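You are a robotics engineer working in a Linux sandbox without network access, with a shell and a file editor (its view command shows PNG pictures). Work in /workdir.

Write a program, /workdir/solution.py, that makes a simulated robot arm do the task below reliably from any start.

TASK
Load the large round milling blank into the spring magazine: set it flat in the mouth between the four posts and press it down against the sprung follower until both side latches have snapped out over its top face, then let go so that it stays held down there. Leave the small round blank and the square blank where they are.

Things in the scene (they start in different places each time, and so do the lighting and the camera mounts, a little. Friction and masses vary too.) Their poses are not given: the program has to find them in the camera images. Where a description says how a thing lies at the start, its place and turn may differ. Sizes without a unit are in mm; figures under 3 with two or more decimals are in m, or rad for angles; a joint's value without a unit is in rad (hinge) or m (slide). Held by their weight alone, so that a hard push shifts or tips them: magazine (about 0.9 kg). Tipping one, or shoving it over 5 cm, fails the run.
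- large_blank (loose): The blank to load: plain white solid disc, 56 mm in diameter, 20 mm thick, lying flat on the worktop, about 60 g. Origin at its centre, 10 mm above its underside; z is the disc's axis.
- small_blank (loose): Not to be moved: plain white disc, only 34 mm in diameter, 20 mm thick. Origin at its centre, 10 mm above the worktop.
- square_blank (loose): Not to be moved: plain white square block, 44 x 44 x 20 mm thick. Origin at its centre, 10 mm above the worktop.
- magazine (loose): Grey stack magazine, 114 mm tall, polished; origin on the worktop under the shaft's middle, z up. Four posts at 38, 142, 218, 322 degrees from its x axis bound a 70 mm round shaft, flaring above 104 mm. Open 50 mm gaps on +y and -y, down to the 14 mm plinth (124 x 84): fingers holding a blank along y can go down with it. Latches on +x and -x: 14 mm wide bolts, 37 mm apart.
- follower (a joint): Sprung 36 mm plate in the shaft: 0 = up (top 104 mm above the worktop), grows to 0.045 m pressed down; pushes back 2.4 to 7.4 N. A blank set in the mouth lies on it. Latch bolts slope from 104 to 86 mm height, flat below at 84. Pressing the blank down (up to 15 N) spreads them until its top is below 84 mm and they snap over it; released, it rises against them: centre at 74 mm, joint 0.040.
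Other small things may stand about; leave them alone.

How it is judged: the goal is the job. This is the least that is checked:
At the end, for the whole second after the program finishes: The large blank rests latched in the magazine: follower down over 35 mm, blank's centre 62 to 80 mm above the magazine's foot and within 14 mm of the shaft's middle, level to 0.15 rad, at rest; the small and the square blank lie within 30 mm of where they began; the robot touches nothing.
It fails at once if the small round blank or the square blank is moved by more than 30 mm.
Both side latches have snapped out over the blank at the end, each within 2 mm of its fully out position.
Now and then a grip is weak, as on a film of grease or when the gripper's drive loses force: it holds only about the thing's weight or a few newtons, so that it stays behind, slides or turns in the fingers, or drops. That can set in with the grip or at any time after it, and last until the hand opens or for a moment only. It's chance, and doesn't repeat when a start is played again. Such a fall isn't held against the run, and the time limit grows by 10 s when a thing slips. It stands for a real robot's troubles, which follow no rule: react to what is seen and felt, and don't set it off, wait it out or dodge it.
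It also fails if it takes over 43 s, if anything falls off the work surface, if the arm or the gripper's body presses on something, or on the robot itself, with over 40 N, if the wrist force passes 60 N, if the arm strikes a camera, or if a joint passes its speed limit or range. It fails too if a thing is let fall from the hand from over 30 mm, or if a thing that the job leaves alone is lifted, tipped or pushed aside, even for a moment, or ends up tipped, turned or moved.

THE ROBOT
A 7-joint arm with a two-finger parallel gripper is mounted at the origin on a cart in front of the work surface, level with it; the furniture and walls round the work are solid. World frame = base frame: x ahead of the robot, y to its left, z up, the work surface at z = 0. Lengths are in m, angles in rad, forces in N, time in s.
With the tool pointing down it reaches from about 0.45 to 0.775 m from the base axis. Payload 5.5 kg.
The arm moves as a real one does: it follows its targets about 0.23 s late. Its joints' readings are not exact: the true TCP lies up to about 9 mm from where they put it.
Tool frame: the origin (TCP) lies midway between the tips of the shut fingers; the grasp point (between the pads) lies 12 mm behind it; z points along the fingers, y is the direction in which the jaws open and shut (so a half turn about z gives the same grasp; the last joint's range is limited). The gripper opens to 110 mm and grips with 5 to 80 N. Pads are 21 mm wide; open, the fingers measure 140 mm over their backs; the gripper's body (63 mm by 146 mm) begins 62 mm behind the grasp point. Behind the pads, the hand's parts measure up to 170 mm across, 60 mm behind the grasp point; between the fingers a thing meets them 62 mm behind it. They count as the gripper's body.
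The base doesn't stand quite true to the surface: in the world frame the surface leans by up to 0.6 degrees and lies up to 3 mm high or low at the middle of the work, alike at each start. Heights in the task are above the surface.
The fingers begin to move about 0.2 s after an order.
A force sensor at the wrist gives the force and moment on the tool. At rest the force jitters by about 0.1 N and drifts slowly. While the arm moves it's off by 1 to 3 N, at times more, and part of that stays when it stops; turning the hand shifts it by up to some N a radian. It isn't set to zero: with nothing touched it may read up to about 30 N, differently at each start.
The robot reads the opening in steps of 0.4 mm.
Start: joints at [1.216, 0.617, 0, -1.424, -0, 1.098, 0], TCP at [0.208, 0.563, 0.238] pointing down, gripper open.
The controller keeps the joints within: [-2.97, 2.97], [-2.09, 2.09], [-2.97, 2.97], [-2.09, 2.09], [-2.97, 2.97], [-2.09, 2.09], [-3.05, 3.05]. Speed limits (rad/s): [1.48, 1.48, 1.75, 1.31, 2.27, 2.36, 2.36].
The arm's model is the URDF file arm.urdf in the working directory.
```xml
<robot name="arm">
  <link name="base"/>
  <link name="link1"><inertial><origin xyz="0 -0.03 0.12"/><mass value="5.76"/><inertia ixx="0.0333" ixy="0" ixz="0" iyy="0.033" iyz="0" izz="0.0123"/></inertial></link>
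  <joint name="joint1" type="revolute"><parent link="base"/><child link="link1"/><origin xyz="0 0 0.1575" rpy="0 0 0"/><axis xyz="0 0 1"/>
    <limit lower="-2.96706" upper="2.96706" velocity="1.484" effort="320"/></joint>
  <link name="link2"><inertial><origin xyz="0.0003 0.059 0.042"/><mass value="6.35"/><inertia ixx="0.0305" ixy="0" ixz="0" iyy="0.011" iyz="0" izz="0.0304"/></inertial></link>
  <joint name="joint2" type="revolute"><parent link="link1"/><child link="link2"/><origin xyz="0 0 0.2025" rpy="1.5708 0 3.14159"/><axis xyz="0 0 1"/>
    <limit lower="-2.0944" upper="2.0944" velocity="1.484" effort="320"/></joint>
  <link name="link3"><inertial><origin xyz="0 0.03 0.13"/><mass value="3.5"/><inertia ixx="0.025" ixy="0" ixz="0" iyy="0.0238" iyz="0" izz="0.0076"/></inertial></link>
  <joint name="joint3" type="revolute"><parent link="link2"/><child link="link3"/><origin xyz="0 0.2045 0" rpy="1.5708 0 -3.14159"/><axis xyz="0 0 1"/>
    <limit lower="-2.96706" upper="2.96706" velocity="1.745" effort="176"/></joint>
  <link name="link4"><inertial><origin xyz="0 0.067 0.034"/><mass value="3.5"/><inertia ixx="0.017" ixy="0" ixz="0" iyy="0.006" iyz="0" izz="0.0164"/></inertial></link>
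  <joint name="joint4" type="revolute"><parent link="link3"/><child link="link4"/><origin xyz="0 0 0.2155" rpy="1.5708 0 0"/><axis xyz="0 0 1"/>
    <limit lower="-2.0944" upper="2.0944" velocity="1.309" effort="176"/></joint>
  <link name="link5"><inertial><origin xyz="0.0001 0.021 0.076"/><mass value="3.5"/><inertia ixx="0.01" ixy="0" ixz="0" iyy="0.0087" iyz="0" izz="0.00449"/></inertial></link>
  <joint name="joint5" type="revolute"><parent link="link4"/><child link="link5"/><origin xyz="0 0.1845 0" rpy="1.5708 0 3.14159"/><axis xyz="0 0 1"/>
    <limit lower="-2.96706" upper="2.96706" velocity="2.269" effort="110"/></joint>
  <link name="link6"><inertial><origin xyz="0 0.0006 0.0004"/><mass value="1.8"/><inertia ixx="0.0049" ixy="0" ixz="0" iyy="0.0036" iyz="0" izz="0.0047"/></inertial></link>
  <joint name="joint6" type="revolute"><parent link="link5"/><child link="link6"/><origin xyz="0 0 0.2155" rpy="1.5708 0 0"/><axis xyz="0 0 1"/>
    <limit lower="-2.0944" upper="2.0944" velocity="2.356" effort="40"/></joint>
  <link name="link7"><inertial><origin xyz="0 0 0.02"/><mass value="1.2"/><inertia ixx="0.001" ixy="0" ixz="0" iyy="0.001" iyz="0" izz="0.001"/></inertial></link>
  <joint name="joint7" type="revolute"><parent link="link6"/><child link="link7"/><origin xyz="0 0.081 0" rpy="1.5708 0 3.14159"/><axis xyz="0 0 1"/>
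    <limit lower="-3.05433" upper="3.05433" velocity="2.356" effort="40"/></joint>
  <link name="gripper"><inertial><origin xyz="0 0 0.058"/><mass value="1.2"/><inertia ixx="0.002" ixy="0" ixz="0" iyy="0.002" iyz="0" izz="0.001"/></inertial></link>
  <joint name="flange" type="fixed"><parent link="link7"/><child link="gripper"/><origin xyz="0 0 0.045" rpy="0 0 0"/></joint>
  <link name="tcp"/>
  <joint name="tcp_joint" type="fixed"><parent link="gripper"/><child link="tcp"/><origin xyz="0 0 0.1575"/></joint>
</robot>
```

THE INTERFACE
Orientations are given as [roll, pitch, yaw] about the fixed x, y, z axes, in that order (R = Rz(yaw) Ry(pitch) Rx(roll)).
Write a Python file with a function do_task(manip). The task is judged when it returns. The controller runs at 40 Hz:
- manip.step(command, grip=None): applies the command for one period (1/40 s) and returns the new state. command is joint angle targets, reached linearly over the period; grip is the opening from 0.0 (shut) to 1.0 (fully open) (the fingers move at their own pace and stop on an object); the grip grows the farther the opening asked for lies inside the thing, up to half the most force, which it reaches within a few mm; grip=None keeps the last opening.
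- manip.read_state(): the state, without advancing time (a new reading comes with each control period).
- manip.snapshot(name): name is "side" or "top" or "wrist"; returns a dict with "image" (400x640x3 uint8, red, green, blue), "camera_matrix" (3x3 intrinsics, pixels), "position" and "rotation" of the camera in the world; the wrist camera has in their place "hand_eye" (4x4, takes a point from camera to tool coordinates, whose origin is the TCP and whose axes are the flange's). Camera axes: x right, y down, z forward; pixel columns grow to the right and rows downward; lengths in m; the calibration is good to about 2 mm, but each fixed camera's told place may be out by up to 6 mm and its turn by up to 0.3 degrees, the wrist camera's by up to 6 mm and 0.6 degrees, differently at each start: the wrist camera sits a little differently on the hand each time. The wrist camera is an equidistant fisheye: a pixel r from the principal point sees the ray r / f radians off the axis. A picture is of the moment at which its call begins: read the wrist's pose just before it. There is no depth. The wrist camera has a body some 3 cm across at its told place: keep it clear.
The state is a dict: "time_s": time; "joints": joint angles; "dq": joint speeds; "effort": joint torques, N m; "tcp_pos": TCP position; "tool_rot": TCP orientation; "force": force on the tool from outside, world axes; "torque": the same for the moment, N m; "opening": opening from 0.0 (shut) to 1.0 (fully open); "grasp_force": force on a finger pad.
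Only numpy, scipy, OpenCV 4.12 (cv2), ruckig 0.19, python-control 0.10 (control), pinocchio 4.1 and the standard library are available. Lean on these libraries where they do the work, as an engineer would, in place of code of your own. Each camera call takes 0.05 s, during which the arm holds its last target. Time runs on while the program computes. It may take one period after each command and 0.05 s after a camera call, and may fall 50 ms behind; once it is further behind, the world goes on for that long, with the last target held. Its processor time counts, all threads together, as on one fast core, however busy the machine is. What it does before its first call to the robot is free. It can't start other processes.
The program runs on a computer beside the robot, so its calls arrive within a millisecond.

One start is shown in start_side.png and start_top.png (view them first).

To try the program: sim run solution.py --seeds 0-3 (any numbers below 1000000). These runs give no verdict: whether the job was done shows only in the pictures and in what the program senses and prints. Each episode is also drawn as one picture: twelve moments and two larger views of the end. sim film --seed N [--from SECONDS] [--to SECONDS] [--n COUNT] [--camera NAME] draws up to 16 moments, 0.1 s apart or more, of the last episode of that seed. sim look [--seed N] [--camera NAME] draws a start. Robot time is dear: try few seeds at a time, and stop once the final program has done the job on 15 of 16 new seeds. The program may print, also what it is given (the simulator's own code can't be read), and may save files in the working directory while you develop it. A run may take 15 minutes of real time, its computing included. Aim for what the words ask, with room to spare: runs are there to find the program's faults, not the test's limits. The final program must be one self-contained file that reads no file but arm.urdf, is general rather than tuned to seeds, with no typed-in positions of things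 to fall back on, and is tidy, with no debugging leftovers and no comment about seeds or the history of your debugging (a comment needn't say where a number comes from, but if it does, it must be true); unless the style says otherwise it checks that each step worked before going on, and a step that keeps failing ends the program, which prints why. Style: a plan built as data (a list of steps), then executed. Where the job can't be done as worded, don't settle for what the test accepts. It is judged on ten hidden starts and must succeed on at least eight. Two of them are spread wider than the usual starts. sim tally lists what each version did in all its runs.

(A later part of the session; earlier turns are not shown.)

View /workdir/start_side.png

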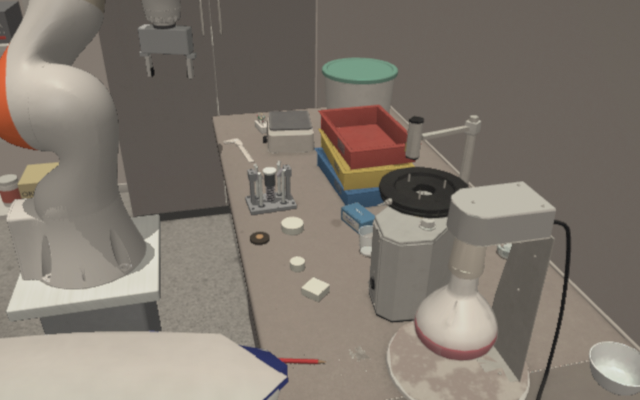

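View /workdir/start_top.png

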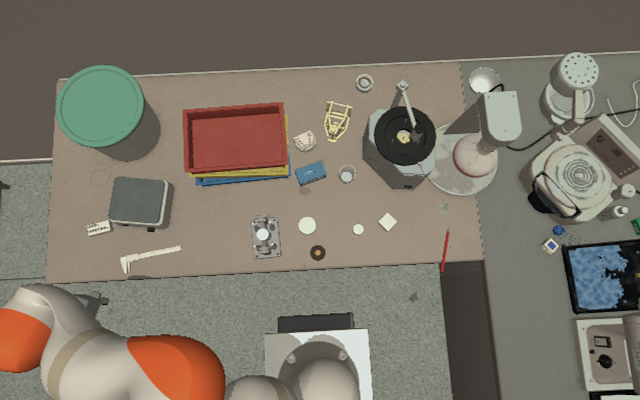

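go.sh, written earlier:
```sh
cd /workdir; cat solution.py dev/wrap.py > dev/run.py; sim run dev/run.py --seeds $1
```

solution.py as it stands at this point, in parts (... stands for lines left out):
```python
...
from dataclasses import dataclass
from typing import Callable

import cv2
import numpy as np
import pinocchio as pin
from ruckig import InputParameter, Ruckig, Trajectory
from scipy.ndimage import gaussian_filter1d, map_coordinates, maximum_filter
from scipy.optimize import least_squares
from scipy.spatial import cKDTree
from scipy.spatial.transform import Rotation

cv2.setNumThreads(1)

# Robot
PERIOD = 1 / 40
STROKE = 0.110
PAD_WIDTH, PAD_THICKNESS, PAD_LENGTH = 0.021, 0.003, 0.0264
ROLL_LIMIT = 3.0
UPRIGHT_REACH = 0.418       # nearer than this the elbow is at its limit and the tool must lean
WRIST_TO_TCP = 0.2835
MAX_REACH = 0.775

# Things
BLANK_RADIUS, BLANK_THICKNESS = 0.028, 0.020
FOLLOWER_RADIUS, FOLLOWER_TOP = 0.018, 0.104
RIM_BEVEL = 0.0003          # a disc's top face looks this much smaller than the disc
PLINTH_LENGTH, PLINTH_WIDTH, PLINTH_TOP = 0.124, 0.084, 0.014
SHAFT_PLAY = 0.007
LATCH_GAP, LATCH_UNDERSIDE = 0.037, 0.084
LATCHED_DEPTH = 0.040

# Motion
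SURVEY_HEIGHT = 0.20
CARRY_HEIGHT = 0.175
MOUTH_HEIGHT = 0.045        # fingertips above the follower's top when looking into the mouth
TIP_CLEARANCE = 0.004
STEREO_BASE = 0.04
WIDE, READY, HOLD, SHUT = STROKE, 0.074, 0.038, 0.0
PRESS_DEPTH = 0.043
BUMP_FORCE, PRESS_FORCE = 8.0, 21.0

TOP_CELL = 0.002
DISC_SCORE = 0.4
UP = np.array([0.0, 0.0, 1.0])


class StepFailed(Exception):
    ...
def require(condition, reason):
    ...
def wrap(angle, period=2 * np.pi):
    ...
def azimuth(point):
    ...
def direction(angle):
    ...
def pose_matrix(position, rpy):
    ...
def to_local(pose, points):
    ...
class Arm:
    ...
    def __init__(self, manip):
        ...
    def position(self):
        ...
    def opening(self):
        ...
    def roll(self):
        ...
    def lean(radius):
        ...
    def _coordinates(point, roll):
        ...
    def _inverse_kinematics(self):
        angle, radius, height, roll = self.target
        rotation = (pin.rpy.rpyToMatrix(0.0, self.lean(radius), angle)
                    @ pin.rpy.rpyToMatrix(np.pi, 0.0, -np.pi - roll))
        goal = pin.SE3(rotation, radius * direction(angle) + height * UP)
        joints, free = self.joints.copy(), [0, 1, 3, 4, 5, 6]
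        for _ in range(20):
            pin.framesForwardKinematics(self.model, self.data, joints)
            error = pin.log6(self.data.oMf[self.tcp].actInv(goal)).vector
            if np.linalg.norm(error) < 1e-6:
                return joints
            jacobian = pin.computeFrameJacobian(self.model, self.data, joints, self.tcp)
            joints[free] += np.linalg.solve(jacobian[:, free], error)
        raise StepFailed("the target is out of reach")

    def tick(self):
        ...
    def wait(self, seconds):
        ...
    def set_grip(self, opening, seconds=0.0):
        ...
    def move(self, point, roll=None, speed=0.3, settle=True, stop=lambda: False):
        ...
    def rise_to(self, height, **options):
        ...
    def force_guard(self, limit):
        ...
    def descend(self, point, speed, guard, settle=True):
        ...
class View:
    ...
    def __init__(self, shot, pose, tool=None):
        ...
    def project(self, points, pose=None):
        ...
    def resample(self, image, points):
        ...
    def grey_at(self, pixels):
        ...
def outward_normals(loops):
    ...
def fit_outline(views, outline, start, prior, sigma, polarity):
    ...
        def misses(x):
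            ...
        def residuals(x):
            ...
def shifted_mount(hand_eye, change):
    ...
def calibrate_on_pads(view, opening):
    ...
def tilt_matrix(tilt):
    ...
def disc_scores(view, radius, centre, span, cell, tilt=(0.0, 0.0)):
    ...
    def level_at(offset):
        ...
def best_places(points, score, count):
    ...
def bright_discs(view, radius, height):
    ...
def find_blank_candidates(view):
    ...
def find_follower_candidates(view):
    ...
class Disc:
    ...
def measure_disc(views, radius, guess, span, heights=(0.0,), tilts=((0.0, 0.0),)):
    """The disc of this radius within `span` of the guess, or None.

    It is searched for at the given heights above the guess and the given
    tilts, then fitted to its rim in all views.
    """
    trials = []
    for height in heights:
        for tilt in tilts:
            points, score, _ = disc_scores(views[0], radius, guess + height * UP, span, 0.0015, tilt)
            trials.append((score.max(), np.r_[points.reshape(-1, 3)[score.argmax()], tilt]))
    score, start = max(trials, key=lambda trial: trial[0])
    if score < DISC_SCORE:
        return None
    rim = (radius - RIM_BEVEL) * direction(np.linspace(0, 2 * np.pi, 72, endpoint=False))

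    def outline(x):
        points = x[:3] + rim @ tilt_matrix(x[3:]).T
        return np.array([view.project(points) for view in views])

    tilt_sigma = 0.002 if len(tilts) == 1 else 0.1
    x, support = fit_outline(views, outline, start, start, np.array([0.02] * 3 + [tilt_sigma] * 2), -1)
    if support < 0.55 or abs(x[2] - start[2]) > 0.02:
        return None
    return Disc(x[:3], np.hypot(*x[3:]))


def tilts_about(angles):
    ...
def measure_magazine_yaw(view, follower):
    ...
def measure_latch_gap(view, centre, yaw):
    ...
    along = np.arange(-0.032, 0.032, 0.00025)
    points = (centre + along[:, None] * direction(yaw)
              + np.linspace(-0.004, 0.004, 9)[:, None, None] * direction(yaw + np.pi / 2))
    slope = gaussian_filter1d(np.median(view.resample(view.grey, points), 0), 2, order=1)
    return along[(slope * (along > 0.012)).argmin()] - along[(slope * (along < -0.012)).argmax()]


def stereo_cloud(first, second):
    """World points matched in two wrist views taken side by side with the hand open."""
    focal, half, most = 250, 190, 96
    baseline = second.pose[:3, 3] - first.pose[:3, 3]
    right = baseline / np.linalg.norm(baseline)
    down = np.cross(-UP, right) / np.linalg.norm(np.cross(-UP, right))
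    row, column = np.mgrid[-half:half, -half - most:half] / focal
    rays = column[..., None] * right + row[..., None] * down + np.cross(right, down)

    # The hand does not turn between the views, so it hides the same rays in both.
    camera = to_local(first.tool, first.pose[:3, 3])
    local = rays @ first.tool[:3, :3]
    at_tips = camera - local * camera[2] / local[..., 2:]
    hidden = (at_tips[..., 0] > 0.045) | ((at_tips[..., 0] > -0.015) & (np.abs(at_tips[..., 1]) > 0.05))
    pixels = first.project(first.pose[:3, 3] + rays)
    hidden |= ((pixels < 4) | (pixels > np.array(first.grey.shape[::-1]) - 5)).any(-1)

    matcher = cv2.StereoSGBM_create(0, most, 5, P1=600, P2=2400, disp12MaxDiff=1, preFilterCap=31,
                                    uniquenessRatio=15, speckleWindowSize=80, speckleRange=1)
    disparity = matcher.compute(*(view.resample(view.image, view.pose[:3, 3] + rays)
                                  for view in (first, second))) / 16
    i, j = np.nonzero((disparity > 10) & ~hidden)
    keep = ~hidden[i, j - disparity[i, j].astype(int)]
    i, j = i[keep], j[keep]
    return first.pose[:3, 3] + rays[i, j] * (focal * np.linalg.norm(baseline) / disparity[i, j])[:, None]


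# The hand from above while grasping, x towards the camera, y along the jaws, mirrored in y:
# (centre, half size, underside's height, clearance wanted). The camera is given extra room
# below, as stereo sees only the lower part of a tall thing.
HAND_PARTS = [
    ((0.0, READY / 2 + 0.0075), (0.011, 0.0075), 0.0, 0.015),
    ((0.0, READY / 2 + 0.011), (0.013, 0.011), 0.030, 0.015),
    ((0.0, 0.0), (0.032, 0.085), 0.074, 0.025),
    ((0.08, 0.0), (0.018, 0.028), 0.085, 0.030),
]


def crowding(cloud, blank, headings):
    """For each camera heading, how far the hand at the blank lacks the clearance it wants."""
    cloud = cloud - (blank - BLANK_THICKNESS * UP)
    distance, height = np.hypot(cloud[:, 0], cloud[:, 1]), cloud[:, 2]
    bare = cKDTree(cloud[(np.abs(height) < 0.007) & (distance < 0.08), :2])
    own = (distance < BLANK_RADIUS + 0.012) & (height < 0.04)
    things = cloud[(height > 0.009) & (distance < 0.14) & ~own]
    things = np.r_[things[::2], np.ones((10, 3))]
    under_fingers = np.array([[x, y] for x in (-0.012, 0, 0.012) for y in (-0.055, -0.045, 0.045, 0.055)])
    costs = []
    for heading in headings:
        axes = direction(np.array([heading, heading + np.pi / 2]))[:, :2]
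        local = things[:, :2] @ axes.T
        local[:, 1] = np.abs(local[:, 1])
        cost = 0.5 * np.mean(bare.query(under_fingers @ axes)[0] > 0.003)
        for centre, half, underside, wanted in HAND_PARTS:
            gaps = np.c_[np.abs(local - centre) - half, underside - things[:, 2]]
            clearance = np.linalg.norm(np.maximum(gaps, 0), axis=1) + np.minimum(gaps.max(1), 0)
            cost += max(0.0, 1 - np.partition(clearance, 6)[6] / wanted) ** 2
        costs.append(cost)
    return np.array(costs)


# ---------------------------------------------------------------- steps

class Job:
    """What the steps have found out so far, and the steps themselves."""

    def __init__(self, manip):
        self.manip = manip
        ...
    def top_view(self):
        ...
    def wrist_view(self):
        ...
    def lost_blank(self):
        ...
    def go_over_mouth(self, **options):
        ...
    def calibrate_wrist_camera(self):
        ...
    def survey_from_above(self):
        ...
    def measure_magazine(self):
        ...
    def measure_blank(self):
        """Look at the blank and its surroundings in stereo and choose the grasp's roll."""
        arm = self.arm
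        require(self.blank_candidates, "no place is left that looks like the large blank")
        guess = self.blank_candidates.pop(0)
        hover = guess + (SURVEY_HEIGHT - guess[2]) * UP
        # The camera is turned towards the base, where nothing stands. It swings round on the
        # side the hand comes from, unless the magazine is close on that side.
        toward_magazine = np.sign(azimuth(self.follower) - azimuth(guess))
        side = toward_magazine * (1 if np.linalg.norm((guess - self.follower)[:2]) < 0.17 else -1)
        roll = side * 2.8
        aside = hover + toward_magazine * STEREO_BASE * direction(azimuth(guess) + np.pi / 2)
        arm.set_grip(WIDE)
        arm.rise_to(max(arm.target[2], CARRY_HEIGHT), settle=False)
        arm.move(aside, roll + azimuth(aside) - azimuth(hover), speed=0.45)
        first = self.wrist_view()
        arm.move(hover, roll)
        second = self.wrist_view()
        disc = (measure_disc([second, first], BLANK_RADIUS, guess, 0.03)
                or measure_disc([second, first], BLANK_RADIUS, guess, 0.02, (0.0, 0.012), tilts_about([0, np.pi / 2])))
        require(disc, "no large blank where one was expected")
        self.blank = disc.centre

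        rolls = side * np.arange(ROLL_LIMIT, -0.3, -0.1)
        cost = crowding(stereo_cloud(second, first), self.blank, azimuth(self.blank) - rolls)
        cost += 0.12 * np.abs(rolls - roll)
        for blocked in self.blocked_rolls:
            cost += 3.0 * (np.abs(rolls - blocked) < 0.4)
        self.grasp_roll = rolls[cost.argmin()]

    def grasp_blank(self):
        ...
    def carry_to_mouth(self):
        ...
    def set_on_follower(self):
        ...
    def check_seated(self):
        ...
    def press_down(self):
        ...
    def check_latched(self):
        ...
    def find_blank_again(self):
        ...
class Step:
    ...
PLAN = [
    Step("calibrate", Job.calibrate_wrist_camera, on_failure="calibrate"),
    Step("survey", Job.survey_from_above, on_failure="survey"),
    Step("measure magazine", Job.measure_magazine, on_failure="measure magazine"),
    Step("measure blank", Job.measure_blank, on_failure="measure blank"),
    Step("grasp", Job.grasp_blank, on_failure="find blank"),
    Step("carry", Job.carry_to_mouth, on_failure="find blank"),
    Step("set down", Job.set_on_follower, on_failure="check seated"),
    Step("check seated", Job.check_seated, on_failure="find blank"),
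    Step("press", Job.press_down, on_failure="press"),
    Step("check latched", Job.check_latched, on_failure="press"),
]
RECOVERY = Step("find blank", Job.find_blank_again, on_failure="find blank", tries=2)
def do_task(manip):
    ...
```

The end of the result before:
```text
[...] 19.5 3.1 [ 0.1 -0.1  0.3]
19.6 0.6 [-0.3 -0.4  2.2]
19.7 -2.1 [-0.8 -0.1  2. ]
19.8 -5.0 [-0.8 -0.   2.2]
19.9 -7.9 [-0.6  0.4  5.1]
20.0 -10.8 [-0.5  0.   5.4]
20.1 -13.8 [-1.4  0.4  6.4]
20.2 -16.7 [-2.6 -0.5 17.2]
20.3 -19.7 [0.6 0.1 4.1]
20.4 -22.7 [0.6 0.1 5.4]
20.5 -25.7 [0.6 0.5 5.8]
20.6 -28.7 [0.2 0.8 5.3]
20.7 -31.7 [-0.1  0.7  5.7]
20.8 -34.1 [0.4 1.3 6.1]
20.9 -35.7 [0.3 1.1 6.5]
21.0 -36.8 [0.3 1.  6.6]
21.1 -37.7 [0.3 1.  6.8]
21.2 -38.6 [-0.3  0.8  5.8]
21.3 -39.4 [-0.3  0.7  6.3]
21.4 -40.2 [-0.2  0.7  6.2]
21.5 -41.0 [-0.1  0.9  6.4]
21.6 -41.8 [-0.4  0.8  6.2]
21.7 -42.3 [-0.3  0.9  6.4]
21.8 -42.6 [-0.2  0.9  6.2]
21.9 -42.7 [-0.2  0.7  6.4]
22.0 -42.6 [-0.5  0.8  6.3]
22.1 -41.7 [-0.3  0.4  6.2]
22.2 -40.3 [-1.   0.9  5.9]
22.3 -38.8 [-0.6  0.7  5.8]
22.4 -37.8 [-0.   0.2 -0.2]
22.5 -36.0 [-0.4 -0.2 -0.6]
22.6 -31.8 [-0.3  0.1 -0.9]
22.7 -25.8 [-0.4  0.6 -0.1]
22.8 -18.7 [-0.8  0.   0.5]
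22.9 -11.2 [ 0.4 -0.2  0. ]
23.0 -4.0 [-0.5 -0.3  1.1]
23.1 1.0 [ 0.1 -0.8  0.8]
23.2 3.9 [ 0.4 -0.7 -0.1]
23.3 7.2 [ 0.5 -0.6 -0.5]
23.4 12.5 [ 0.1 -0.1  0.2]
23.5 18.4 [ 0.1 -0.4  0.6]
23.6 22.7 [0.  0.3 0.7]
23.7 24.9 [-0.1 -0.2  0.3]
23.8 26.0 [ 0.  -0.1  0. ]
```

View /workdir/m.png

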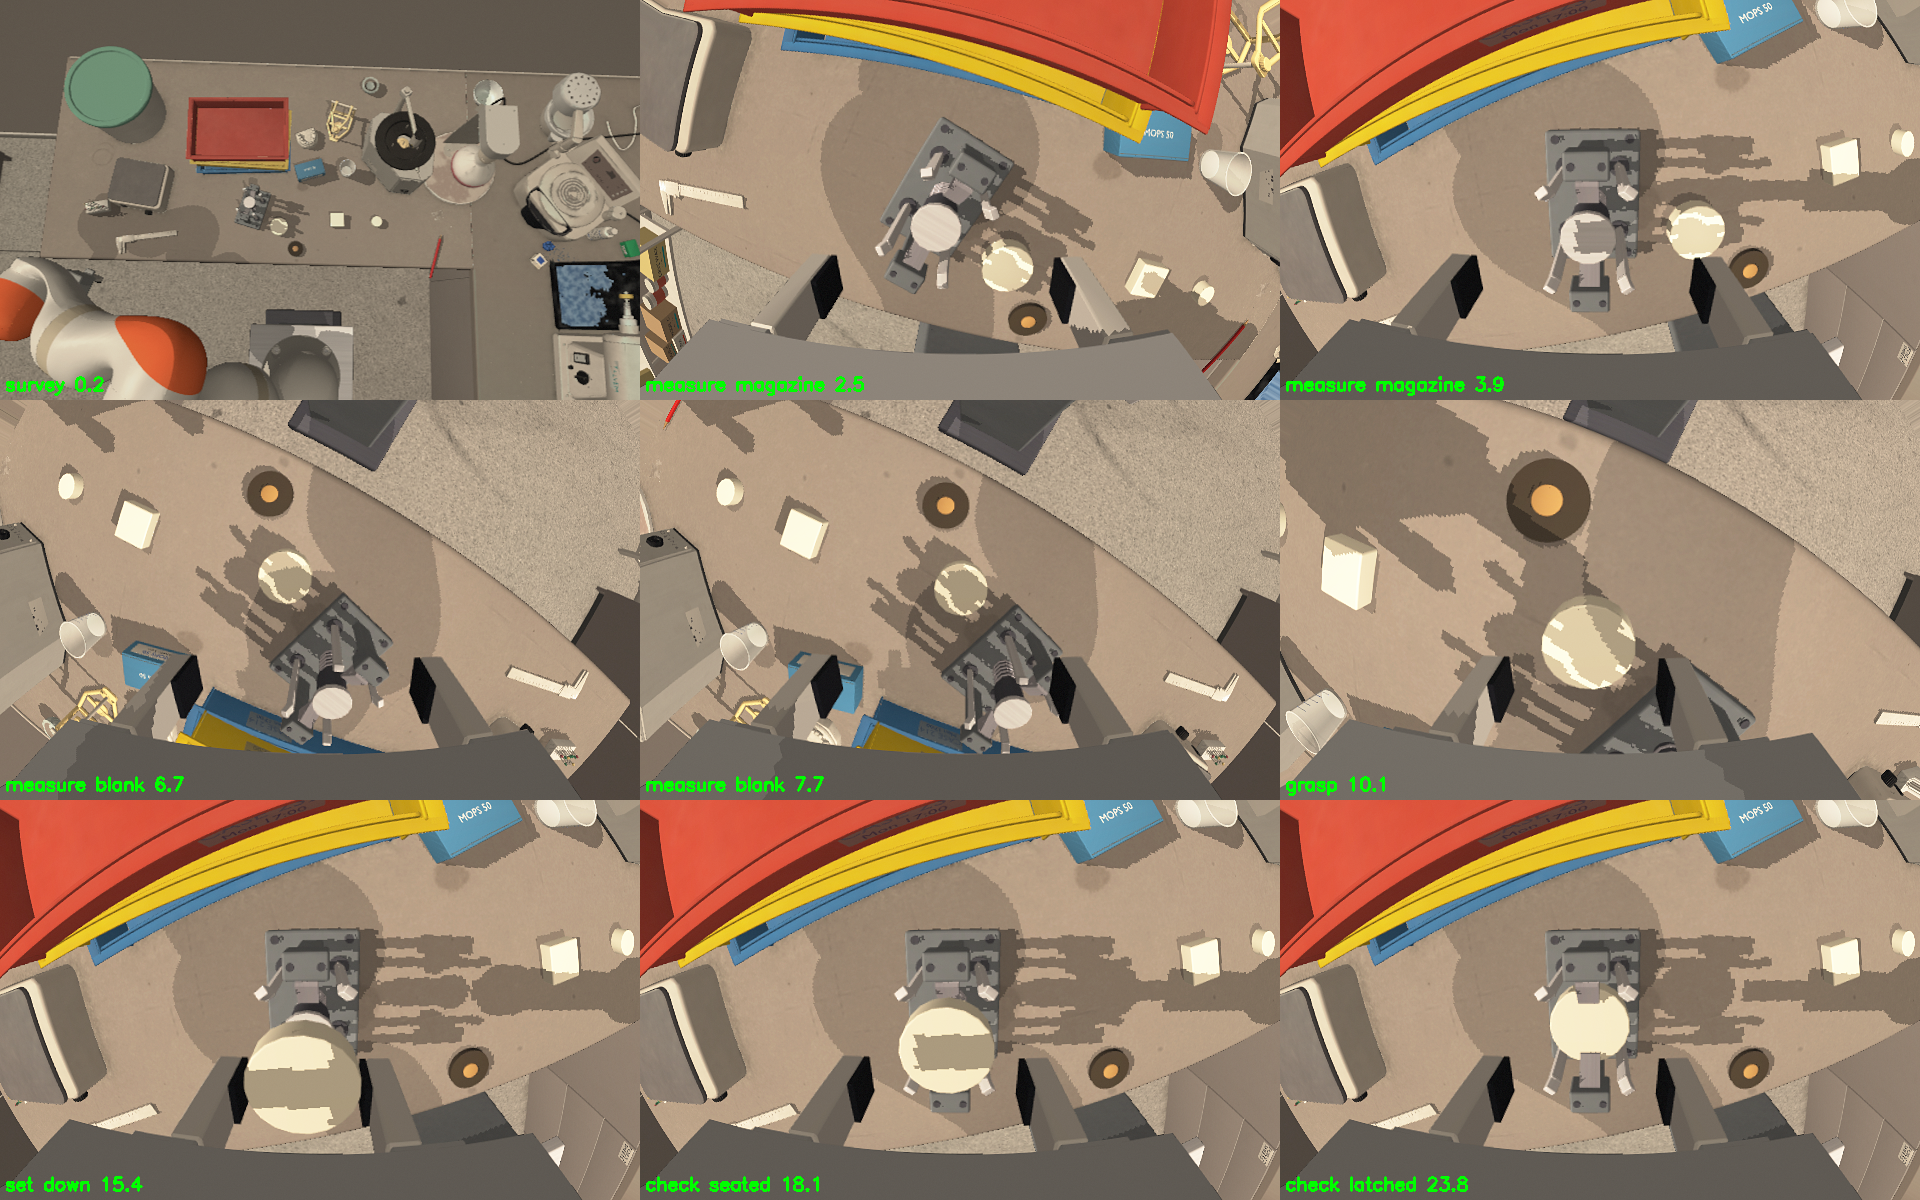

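```bash
cd /workdir; cat > dev/cl.py <<'E'
import sys; sys.path.insert(0,'.')
from solution import *
import pickle,glob
np.set_printoptions(precision=2,suppress=True,linewidth=200)
def wv(p,he):
    t=pose_matrix(p['st']['tcp_pos'],p['st']['tool_rot']); return View(p,t@he,t)
out=[]
for fn in sys.argv[1:]:
    d=pickle.load(open(fn,'rb'));V=[wv(p,d['hand_eye']) for p in d['pics'] if p['step']=='measure blank'][:2]
    g=[p for p in d['pics'] if p['step']=='grasp'][0]
    b=measure_disc(V[::-1],.028,np.r_[V[1].tool[:2,3],.02],.03).centre
    c=stereo_cloud(V[1],V[0]);c=c[np.argsort(c[:,2])];r=c-b+[0,0,.02];r=r[r[:,2]>-.01]
    im=np.zeros((450,450,3),'u1');px=lambda p:(225-p[...,1::-1]*1500).astype(int)
    col=cv2.applyColorMap(np.clip((r[:,2]+.01)/.14*255,0,255).astype('u1'),cv2.COLORMAP_TURBO)[:,0]
    for p,k in zip(px(r),col): cv2.circle(im,tuple(map(int,p)),1,tuple(map(int,k)),-1)
    X,Y=np.mgrid[225:-225:-1,225:-225:-1]/1500;ph=V[1].resample(V[1].image,np.stack([X,Y,X*0],-1)+b)[...,::-1].copy()
    roll=g['st']['joints'][6];h=azimuth(b)-roll;ax=direction(np.array([h,h+np.pi/2]))
    for (cx,cy),(hx,hy),*_ in HAND_PARTS:
        for s in(1,-1):
            for I in(im,ph): cv2.polylines(I,[px(np.array([[cx+a*hx,s*cy+e*hy] for a,e in((1,1),(1,-1),(-1,-1),(-1,1))])@ax)],True,(255,255,255))
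    out.append(np.vstack([im,ph]))
    rs=np.sign(roll)*np.arange(3,-.3,-.2);print(fn,round(roll,2),crowding(c,b,azimuth(b)-rs))
cv2.imwrite('m.png',np.hstack(out))
E
python3 dev/cl.py dev/rec/*; python3 - <<'E'
import pickle,glob,numpy as np
d=pickle.load(open(sorted(glob.glob('/workdir/dev/rec/*'))[-1],'rb'))
L=[l for l in d['log'] if l['step'] in('grasp','carry','set down') and l['time_s']>10]
for l in L[::4]: print(l['step'],round(l['time_s'],2),(l['tcp_pos']*1e3).round(1),(l['force']-L[0]['force']).round(1),round(l['opening']*110,1),round(l['grasp_force'],1))
E
```

View /workdir/m.png

```text
dev/rec/1799220159375224462.pkl 2.9 [0.99 0.92 1.75 2.26 1.97 2.23 2.04 2.05 1.4  1.14 1.3  2.59 2.6  2.64 2.6  2.12 1.94]
grasp 10.03 [454.7  88.6  55.4] [0. 0. 0.] 74.2 0.0
grasp 10.12 [454.7  88.6  54.4] [-0.1  0.1  0.2] 74.2 0.0
grasp 10.28 [454.7  88.6  53.9] [0.1 0.1 0.5] 74.2 0.0
grasp 10.38 [454.7  88.6  53.3] [-0.3  0.2  0.6] 74.2 0.0
grasp 10.47 [454.7  88.7  51. ] [-0.1  0.3  1. ] 74.2 0.0
grasp 10.57 [454.7  88.8  46.9] [0.1 0.  0.6] 74.2 0.0
grasp 10.68 [454.7  88.9  41.9] [-0.3 -0.1  0.7] 74.2 0.0
grasp 10.78 [454.6  88.9  36.3] [-0.5  0.5 -0.1] 74.2 0.0
grasp 10.88 [454.6  89.   30.5] [ 0.1 -0.3  0.1] 74.2 0.0
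grasp 10.97 [454.5  89.1  24.6] [ 0.  -0.2 -0.2] 74.2 0.0
grasp 11.07 [454.5  89.2  18.7] [-0.5  0.2  0.1] 74.2 0.0
grasp 11.18 [454.4  89.3  13.8] [-0.1 -0.   0.1] 74.2 0.0
grasp 11.28 [454.3  89.3  10.9] [-0.2  0.2  0.1] 74.2 0.0
grasp 11.38 [454.3  89.4   9.4] [-0.4  0.3  0.2] 74.2 0.0
grasp 11.47 [454.3  89.4   8.7] [-0.1  0.1  0.1] 74.2 0.0
grasp 11.57 [454.3  89.4   8.4] [-0.2 -0.1  0.5] 74.2 0.0
grasp 11.68 [454.3  89.4   8.3] [-0.1 -0.   0.4] 65.0 0.0
grasp 11.78 [454.3  89.4   8.3] [-0.8 -0.2  3.3] 55.2 40.0
grasp 11.88 [454.3  89.4   8.2] [-1.  -0.3  4.3] 55.2 40.0
grasp 11.97 [454.3  89.4   8.2] [-1.1 -0.3  4.7] 55.2 40.0
carry 12.07 [454.3  89.4   8.3] [-0.8 -0.2  3.3] 55.2 40.0
carry 12.18 [454.2  89.4   8.7] [-0.5  0.1 -1.3] 55.2 40.0
carry 12.28 [454.2  89.4  11.8] [-0.1  0.3 -1.2] 55.2 40.0
carry 12.38 [454.2  89.4  19.9] [-0.8 -0.3 -2. ] 55.2 40.0
carry 12.47 [454.4  89.4  34.1] [-0.6  0.1 -0.4] 55.2 40.0
carry 12.57 [454.8  89.5  53.5] [ 0.3  0.2 -1.1] 55.2 40.0
carry 12.68 [455.1  89.5  75.8] [ 0.4 -1.7 -1.3] 55.2 40.0
carry 12.78 [455.3  89.6  99.4] [-0.8 -1.4  0.5] 55.2 40.0
carry 12.88 [455.4  89.6 122.8] [ 0.5 -0.1  0.5] 55.2 40.0
carry 12.97 [455.3  89.6 143. ] [ 0.5 -0.3  0.4] 55.2 40.0
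carry 13.07 [455.1  89.5 157.9] [-0.   0.5  0.4] 55.2 40.0
carry 13.18 [454.8  89.5 166.7] [-0.6 -0.2  0.5] 55.2 40.0
carry 13.28 [454.7  89.7 171. ] [-0.9 -0.6  0.2] 55.2 40.0
carry 13.38 [455.9  91.3 172.5] [-0.9 -0.3 -0.1] 55.2 40.0
carry 13.47 [458.4  94.5 172.6] [-0.6 -0.3 -0.1] 55.2 40.0
carry 13.57 [461.7  98.6 172. ] [ 0.5 -1.2 -0.1] 55.2 40.0
carry 13.68 [465.3 103.3 171. ] [ 0.  -0.7 -1.6] 55.2 40.0
carry 13.78 [469.1 108.2 170. ] [-0.8 -0.5 -0.5] 55.2 40.0
carry 13.88 [472.9 113.3 168.8] [ 0.4 -1.9  0.3] 55.2 40.0
carry 13.97 [476.7 118.5 167.6] [-0.2 -0.3  0.2] 55.2 40.0
carry 14.07 [480.4 123.8 166.4] [ 0.1  0.4 -1.1] 55.2 40.0
carry 14.18 [484.1 129.2 165.2] [-0.3  0.3  0.2] 55.2 40.0
carry 14.28 [487.8 134.7 164. ] [ 0.4 -1.1 -1. ] 55.2 40.0
carry 14.38 [491.4 140.2 162.9] [-0.1 -2.2 -1.5] 55.2 40.0
carry 14.47 [494.9 145.8 161.7] [ 1.2 -0.4 -2. ] 55.2 40.0
carry 14.57 [498.4 151.5 160.5] [-0.1  0.1 -0.2] 55.5 5.6
carry 14.68 [501.8 157.3 159.3] [-0.1 -1.1 -0. ] 55.2 40.0
carry 14.78 [505.1 163.1 158.1] [ 0.6 -0.9 -1.1] 55.2 40.0
carry 14.88 [508.1 168.5 156.9] [ 1.3 -1.  -0. ] 55.2 40.0
carry 14.97 [510.  172.2 155.9] [ 0.6 -1.2 -0.8] 55.2 40.0
carry 15.07 [510.9 174.1 155.4] [ 0.5 -0.6 -0.3] 55.2 40.0
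carry 15.18 [511.4 175.1 155.1] [ 0.1 -0.7 -0.6] 55.2 40.0
carry 15.28 [511.6 175.5 155. ] [ 0.2 -0.8 -0.5] 55.2 40.0
carry 15.38 [511.8 175.7 155. ] [ 0.2 -0.7 -0.2] 55.2 40.0
set down 15.53 [511.8 175.8 154.9] [ 0.3 -0.7 -0.2] 55.2 40.0
set down 15.62 [511.9 175.8 154.4] [ 0.  -0.7  0.2] 55.2 40.0
set down 15.72 [511.9 175.8 151.8] [ 0.1 -0.6  0.4] 55.2 40.0
set down 15.82 [511.9 175.8 146.8] [ 0.2 -0.4 -0.3] 55.2 40.0
set down 15.93 [511.9 175.8 141.7] [ 0.  -0.6 -0.7] 55.2 40.0
set down 16.02 [511.9 175.8 138.4] [ 0.6 -0.7 -1. ] 55.2 40.0
set down 16.12 [511.9 175.8 135.9] [ 0.8 -0.9  0.2] 55.2 40.0
set down 16.23 [511.9 175.8 132.7] [ 0.6 -0.6 -0.2] 55.2 40.0
set down 16.32 [511.9 175.8 128.6] [ 0.6 -0.8 -0.4] 55.2 40.0
set down 16.43 [511.9 175.8 124.3] [ 0.2 -0.9 -0.7] 55.2 40.0
set down 16.52 [511.9 175.7 120.9] [ 0.4 -1.  -0.9] 55.2 40.0
set down 16.62 [511.9 175.7 119. ] [ 0.5 -0.6 -0.6] 55.2 40.0
set down 16.73 [511.9 175.7 118.1] [ 0.4 -0.8 -0.7] 55.2 40.0
set down 16.82 [511.9 175.7 117.7] [ 0.5 -0.7 -0.4] 55.2 40.0
set down 16.93 [511.9 175.8 117.5] [ 0.3 -0.6  0.3] 58.1 0.0
set down 17.02 [511.9 175.8 117.4] [ 0.5 -0.7  0.3] 72.0 0.0
set down 17.12 [511.9 175.8 117.4] [ 0.5 -0.8  0.4] 73.8 0.0
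```

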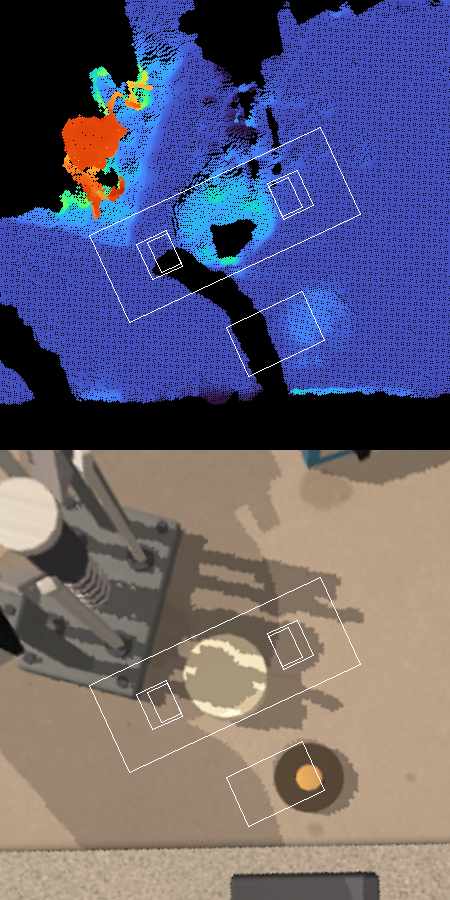

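```bash
cd /workdir; python3 - <<'E'
s=open('solution.py').read()
a=s.index('def stereo_cloud'); b=s.index('# The hand from above')
s=s[:a]+'''def stereo_cloud(first, second, blank):
    """Points standing above the worktop round the blank, from two wrist views side by side."""
    focal, half, most = 250, 190, 96
    origin = first.pose[:3, 3]
    baseline = second.pose[:3, 3] - origin
    right = baseline / np.linalg.norm(baseline)
    down = np.cross(-UP, right) / np.linalg.norm(np.cross(-UP, right))
    row, column = np.mgrid[-half:half, -half - most:half].astype(np.float32)
    rays = (column[..., None] * right + row[..., None] * down) / focal + np.cross(right, down)
    depth_times_disparity = focal * np.linalg.norm(baseline)

    def masked(view):
        """Rays that leave the picture or meet the open hand or the blank."""
        eye = view.pose[:3, 3]
        pixels = view.project(eye + rays)
        mask = ((pixels < 4) | (pixels > np.array(view.grey.shape[::-1]) - 5)).any(-1)
        camera, local = to_local(view.tool, eye), rays @ view.tool[:3, :3]
        x, y, _ = np.moveaxis(camera - local * camera[2] / local[..., 2:], -1, 0)
        mask |= (x > 0.045) | ((x > -0.015) & (np.abs(y) > WIDE / 2 - 0.005))
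        for face in (blank, blank - BLANK_THICKNESS * UP):
            hits = eye + rays * (face[2] - eye[2]) / rays[..., 2:]
            mask |= np.linalg.norm(hits - face, axis=-1) < BLANK_RADIUS + 0.007
        return mask

    images = [view.resample(view.image, view.pose[:3, 3] + rays) for view in (first, second)]
    matcher = cv2.StereoSGBM_create(0, most, 5, P1=600, P2=2400, disp12MaxDiff=1, preFilterCap=31,
                                    uniquenessRatio=15, speckleWindowSize=80, speckleRange=1)
    disparity = np.maximum(matcher.compute(*images) / 16, 1)
    points = origin + rays * (depth_times_disparity / disparity)[..., None]

    def matched(image, shift):
        return cv2.remap(image.astype(np.float32), (column + half + most - shift).astype(np.float32),
                         row + half, cv2.INTER_LINEAR)

    def mismatch(shift):
        return cv2.blur(np.abs(images[0] - matched(images[1], shift)).mean(2), (5, 5))

    valid = ~masked(first) & (matched(masked(second), disparity) == 0)
    height = points[..., 2] - (blank[2] - BLANK_THICKNESS)
    level = valid & (np.abs(height) < 0.008)
    worktop = np.median(points[level, 2]) if level.any() else blank[2] - BLANK_THICKNESS
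    # Matches spread over bare worktop and along shadows, so each must explain the pictures
    # clearly better than the worktop's own plane does.
    on_worktop = depth_times_disparity * rays[..., 2] / (worktop - origin[2])
    valid &= (points[..., 2] > worktop + 0.005) & (2 * mismatch(disparity) + 2 < mismatch(on_worktop))
    return points[valid]


def magazine_cloud(follower, yaw):
    """Points over the plinth's top and over the posts and latches."""
    x, y = np.mgrid[-31:32, -21:22].reshape(2, -1) * 0.002
    tall = (np.abs(y) < 0.016) | ((np.abs(x) < 0.045) & (np.abs(y) < 0.036))
    height = np.where(tall, MAGAZINE_TOP, PLINTH_TOP) - FOLLOWER_TOP
    return follower + np.c_[x, y, height] @ Rotation.from_euler("z", yaw).as_matrix().T


'''+s[b:]
a=s.index('def crowding'); b=s.index('# ---------------------------------------------------------------- steps')
s=s[:a]+'''def crowding(cloud, blank, headings):
    """For each camera heading, how far the hand at the blank lacks the clearance it wants."""
    strays = 8
    things = cloud - (blank - BLANK_THICKNESS * UP)
    things = np.r_[things[np.hypot(things[:, 0], things[:, 1]) < 0.14], np.ones((strays + 1, 3))]
    costs = np.zeros(len(headings))
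    for i, heading in enumerate(headings):
        local = np.c_[things @ direction(heading), np.abs(things @ direction(heading + np.pi / 2))]
        for centre, half, underside, wanted in HAND_PARTS:
            gaps = np.c_[np.abs(local - centre) - half, underside - things[:, 2]]
            clearance = np.linalg.norm(np.maximum(gaps, 0), axis=1) + np.minimum(gaps.max(1), 0)
            costs[i] += max(0.0, 1 - np.partition(clearance, strays)[strays] / wanted) ** 2
    return costs


'''+s[b:]
s=s.replace('''        cost = crowding(stereo_cloud(second, first), self.blank, azimuth(self.blank) - rolls)
        cost += 0.12 * np.abs(rolls - roll)
''','''        headings = azimuth(self.blank) - rolls
        cost = (crowding(stereo_cloud(second, first, self.blank), self.blank, headings)
                + crowding(magazine_cloud(self.follower, self.yaw), self.blank, headings)
                + 0.12 * np.abs(rolls - roll))
''').replace("from scipy.spatial import cKDTree\n","").replace("SHAFT_PLAY = 0.007\n","MAGAZINE_TOP = 0.114\nSHAFT_PLAY = 0.007\n")
s=s.replace("RIM_BEVEL = 0.0003          # a disc's top face looks this much smaller than the disc\n","BLANK_FACE, FOLLOWER_FACE = 0.0275, 0.0177      # radii of the top faces as seen, inside their edges\n")
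s=s.replace("(radius - RIM_BEVEL) * direction","radius * direction")
import re
s=re.sub(r"(measure_disc\(\[.*?\], )BLANK_RADIUS",r"\1BLANK_FACE",s); s=re.sub(r"(measure_disc\(\[.*?\], )FOLLOWER_RADIUS",r"\1FOLLOWER_FACE",s)
s=s.replace("BUMP_FORCE, PRESS_FORCE = 8.0, 21.0","BUMP_FORCE, PRESS_FORCE = 8.0, 28.0").replace("PRESS_DEPTH = 0.043","PRESS_DEPTH = 0.0425")
open('solution.py','w').write(s)
s=open('dev/cl.py').read()
s=s.replace(".028,np.r_",".0275,np.r_").replace("c=stereo_cloud(V[1],V[0]);","c0=stereo_cloud(V[1],V[0],b);c1=magazine_cloud(d['follower'],d['yaw']);c=np.r_[c0,c1[::5]];").replace("crowding(c,b,azimuth(b)-rs))","crowding(c0,b,azimuth(b)-rs),crowding(c1,b,azimuth(b)-rs),sep='\\n  ')")
open('dev/cl.py','w').write(s)
E
python3 dev/cl.py dev/rec/*; cp m.png m2.png
bash dev/go.sh 9,12,44
```

```bash
cd /workdir; python3 dev/cl.py dev/rec/*
```

View /workdir/m.png

```text
dev/rec/1799220159375224462.pkl
  2.9
  [0.76 0.08 0.   0.   0.   0.   0.   0.19 0.42 0.94 1.28 2.6  2.52 2.55 2.53 2.02 1.46]
  [1.18 0.35 0.02 0.   0.   0.   0.1  0.7  1.36 2.01 2.68 3.37 3.71 3.87 3.65 3.1  2.58]
seed 9: ran (25.25 s, 0.57 s of it while the program computed)
  peaks (forces smoothed over 0.04 s; joint_speed as a share of its limit): {'wrist_N': 11.63, 'joint_speed': 0.8}
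  printed:
    [0.0] calibrate 
          calibrate_on_pads (array([-0.6,  2.3,  3. ]), np.float64(1.0))
    [0.1] survey 
          measure_magazine_yaw [0.207 0.776]
          measure_magazine_yaw [0.632 0.361]
          measure_magazine_yaw [-1.521  0.227]
    [0.5] measure magazine 
          measure_disc ((array([449.2,  98.4, 108.1]), np.float64(0.0)), np.float64(1.0))
          measure_magazine_yaw [0.233 0.906]
          measure_disc ((array([449.1,  98.6, 107.9]), np.float64(0.0)), np.float64(0.99))
    [3.5] measure blank 
          measure_disc ((array([ 601.8, -124.5,   25.2]), np.float64(0.0)), np.float64(0.99))
          crowding [1.4 0.4 0.3 0.1 0.1 0.1 0.1 0.1 0.2 0.2 0.7 1.5 3.8 4.7 3.9 2.7 0.9]
          crowding [0. 0. 0. 0. 0. 0. 0. 0. 0. 0. 0. 0. 0. 0. 0. 0. 0.]
    [7.7] grasp roll -2.3
          measure_disc ((array([ 602.4, -124.2,   25. ]), np.float64(0.0)), np.float64(0.9))
    [12.1] carry 
    [15.4] set down 
          measure_disc ((array([449.2,  98.3, 169.1]), np.float64(0.005)), np.float64(0.96))
    [17.4] check seated 
          measure_disc ((array([449.2,  98.4, 128.7]), np.float64(0.0)), np.float64(1.0))
    [18.4] press 
    [23.9] check latched 
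          measure_disc ((array([449.5,  98.3,  88.7]), np.float64(0.0)), np.float64(0.82))
          measure_latch_gap 33.3
    The blank is latched in the magazine.
    dev/rec/1799220324896454407.pkl
seed 12: ran (25.79 s, 0.42 s of it while the program computed)
  peaks (forces smoothed over 0.04 s; joint_speed as a share of its limit): {'wrist_N': 12.99, 'joint_speed': 0.8}
  printed:
    [0.0] calibrate 
          calibrate_on_pads (array([2.1, 0.2, 4.6]), np.float64(0.99))
    [0.1] survey 
          measure_magazine_yaw [-0.237  0.844]
          measure_magazine_yaw [1.331 0.161]
          measure_magazine_yaw [-1.309  0.504]
    [0.3] measure magazine 
          measure_disc ((array([415.7, 181.5, 108.3]), np.float64(0.0)), np.float64(0.93))
          measure_magazine_yaw [-0.199  0.885]
          measure_disc ((array([416.1, 181.7, 109.2]), np.float64(0.001)), np.float64(0.96))
    [3.7] measure blank 
          measure_disc ((array([ 534. , -220.6,   25.5]), np.float64(0.0)), np.float64(0.99))
          crowding [1.  0.4 0.5 1.  1.2 1.4 1.3 1.1 0.9 0.6 1.2 2.8 5.  5.  3.9 1.8 0.9]
          crowding [0. 0. 0. 0. 0. 0. 0. 0. 0. 0. 0. 0. 0. 0. 0. 0. 0.]
    [8.2] grasp roll -2.8
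          measure_disc ((array([ 534.8, -220. ,   25.1]), np.float64(0.0)), np.float64(1.0))
    [12.0] carry 
    [16.0] set down 
          measure_disc ((array([416.4, 181.4, 170.6]), np.float64(0.02)), np.float64(0.94))
    [17.9] check seated 
          measure_disc ((array([416.1, 181.5, 128.7]), np.float64(0.001)), np.float64(0.99))
    [18.9] press 
    [24.4] check latched 
          measure_disc ((array([416.2, 181.6,  88.7]), np.float64(0.0)), np.float64(0.82))
          measure_latch_gap 36.3
    The blank is latched in the magazine.
    dev/rec/1799220322381643594.pkl
seed 44: ran (24.85 s, 0.4 s of it while the program computed)
  peaks (forces smoothed over 0.04 s; joint_speed as a share of its limit): {'wrist_N': 15.37, 'joint_speed': 0.8}
  printed:
    [0.0] calibrate 
          calibrate_on_pads (array([-0.5, -3.8,  5. ]), np.float64(0.98))
    [0.1] survey 
          measure_magazine_yaw [0.348 0.719]
          measure_magazine_yaw [0.939 0.304]
          measure_magazine_yaw [-1.343  0.458]
    [0.3] measure magazine 
          measure_disc ((array([426.4, 253.8, 109.8]), np.float64(0.0)), np.float64(0.96))
          measure_magazine_yaw [0.362 0.927]
          measure_disc ((array([426.3, 254. , 109.6]), np.float64(0.0)), np.float64(0.96))
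    [3.2] measure blank 
          measure_disc ((array([449.3, 128.5,  24.7]), np.float64(0.0)), np.float64(1.0))
          crowding [0.3 0.3 0.5 0.1 0.  0.  0.  0.  0.  0.  0.  0.  0.  0.1 0.5 0.3 0.2]
          crowding [0.6 0.7 0.7 0.3 0.  0.  0.  0.  0.  0.  0.  0.2 0.5 0.7 0.7 0.6 0.7]
    [7.4] grasp roll 2.2
          measure_disc ((array([448. , 128.9,  25.1]), np.float64(0.001)), np.float64(0.9))
    [11.9] carry 
    [15.2] set down 
          measure_disc ((array([426.4, 253.8, 166.2]), np.float64(0.008)), np.float64(0.92))
    [17.0] check seated 
          measure_disc ((array([425.9, 253.6, 129.1]), np.float64(0.001)), np.float64(0.99))
    [18.0] press 
    [23.5] check latched 
          measure_disc ((array([425.9, 253.5,  89.3]), np.float64(0.0)), np.float64(0.79))
          measure_latch_gap 36.3
    The blank is latched in the magazine.
    dev/rec/1799220334958435267.pkl
seed 9 drawn, picture: /workdir/pics/film_7_9.png
seed 12 drawn, picture: /workdir/pics/film_7_12.png
seed 44 drawn, picture: /workdir/pics/film_7_44.png
3 run
```

```text
dev/rec/1799220159375224462.pkl
  2.9
  [0.76 0.08 0.   0.   0.   0.   0.   0.19 0.42 0.94 1.28 2.6  2.52 2.55 2.53 2.02 1.46]
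  [1.18 0.35 0.02 0.   0.   0.   0.1  0.7  1.36 2.01 2.68 3.37 3.71 3.87 3.65 3.1  2.58]
dev/rec/1799220322381643594.pkl
  -2.8
  [0.96 0.4  0.54 0.98 1.24 1.39 1.31 1.11 0.94 0.64 1.17 2.79 4.96 5.01 3.92 1.82 0.9 ]
  [0. 0. 0. 0. 0. 0. 0. 0. 0. 0. 0. 0. 0. 0. 0. 0. 0.]
dev/rec/1799220324896454407.pkl
  -2.3
  [1.41 0.42 0.26 0.11 0.11 0.11 0.12 0.13 0.19 0.24 0.74 1.55 3.77 4.71 3.93 2.69 0.94]
  [0. 0. 0. 0. 0. 0. 0. 0. 0. 0. 0. 0. 0. 0. 0. 0. 0.]
dev/rec/1799220334958435267.pkl
  2.2
  [0.26 0.29 0.51 0.1  0.   0.   0.   0.   0.   0.   0.   0.   0.   0.07 0.5  0.33 0.25]
  [0.6  0.73 0.71 0.27 0.   0.   0.   0.   0.   0.   0.   0.16 0.46 0.68 0.73 0.59 0.65]
```

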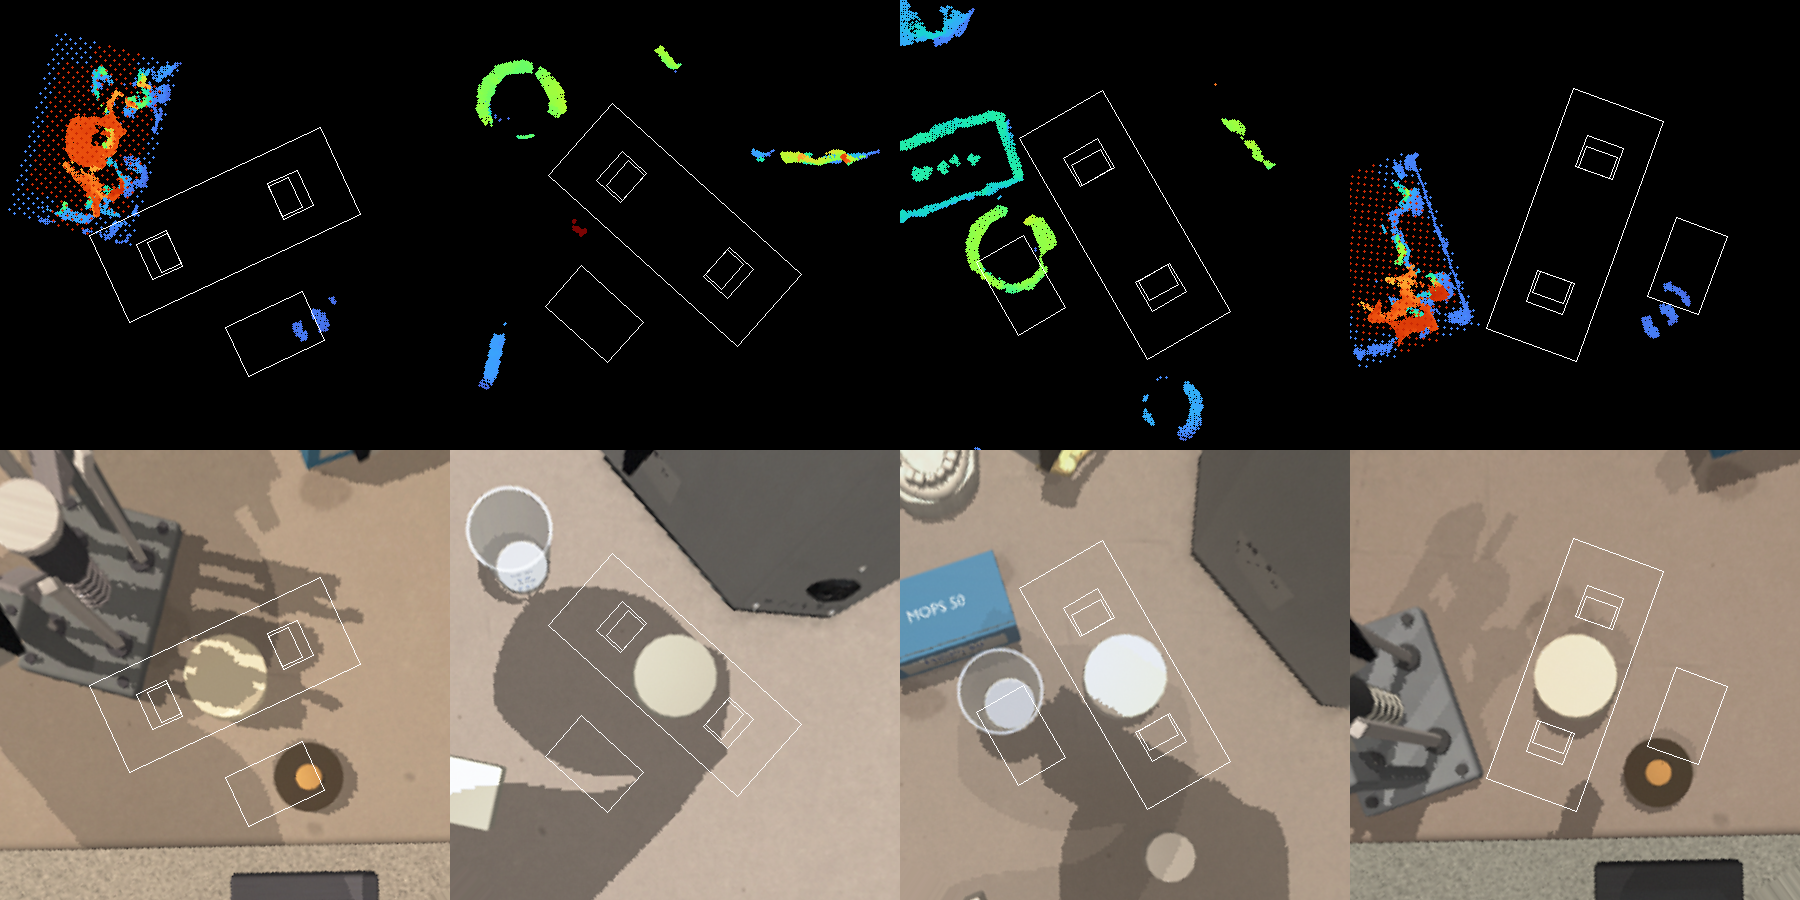

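```bash
cd /workdir; cat > dev/lg.py <<'E'
import sys; sys.path.insert(0,'.')
from solution import *
import pickle,glob
out=[]
for fn in sys.argv[1:]:
    d=pickle.load(open(fn,'rb'));L=d['log']
    w=[(round(l['time_s'],2),l['step'],round(l['grasp_force'])) for l in L if l['step'] in('carry','set down') and l['g']<.4 and l['grasp_force']<35]
    P=[l for l in L if l['step']=='press'];msg=''
    if P:
        z=np.array([l['tcp_pos'][2]-d['blank'][2] for l in P])*1e3;f=np.array([l['force'][2]-P[15]['force'][2] for l in P]);k=z.argmin()
        msg=f"min {z[k]:.1f} f {f[k]:.1f} peak {f.max():.1f}@{z[f.argmax()]:.0f} release {z[k:][np.argmax(f[k:]<f[k]/2)]:.1f}"
    print(fn[-12:],msg,w[:1],w[-1:],len(w))
    p=[p for p in d['pics'] if p['name']=='wrist'][-1];t=pose_matrix(p['st']['tcp_pos'],p['st']['tool_rot']);v=View(p,t@d['hand_eye'],t)
    X,Y=np.mgrid[140:-140:-1,110:-110:-1]*.0004
    out.append(v.resample(v.image,np.r_[d['follower'][:2],d['blank'][2]-.039]+X[...,None]*direction(d['yaw'])+Y[...,None]*direction(d['yaw']+np.pi/2))[...,::-1])
while len(out)>8 and len(out)%8: out.append(out[0]*0)
cv2.imwrite('m.png',np.vstack([np.hstack(out[i:i+8]) for i in range(0,len(out),8)]))
E
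python3 dev/lg.py dev/rec/*
```

View /workdir/m.png

```text
75224462.pkl min -42.7 f 6.4 peak 17.2@-17 release -38.2 [(14.5, 'carry', 22)] [(14.62, 'carry', 5)] 6
81643594.pkl min -42.3 f 6.0 peak 19.4@-18 release -38.8 [] [] 0
96454407.pkl min -42.3 f 6.2 peak 17.7@-18 release -38.8 [] [] 0
58435267.pkl min -42.3 f 6.1 peak 27.2@-18 release -39.1 [(12.72, 'carry', 22)] [(12.82, 'carry', 6)] 5
```

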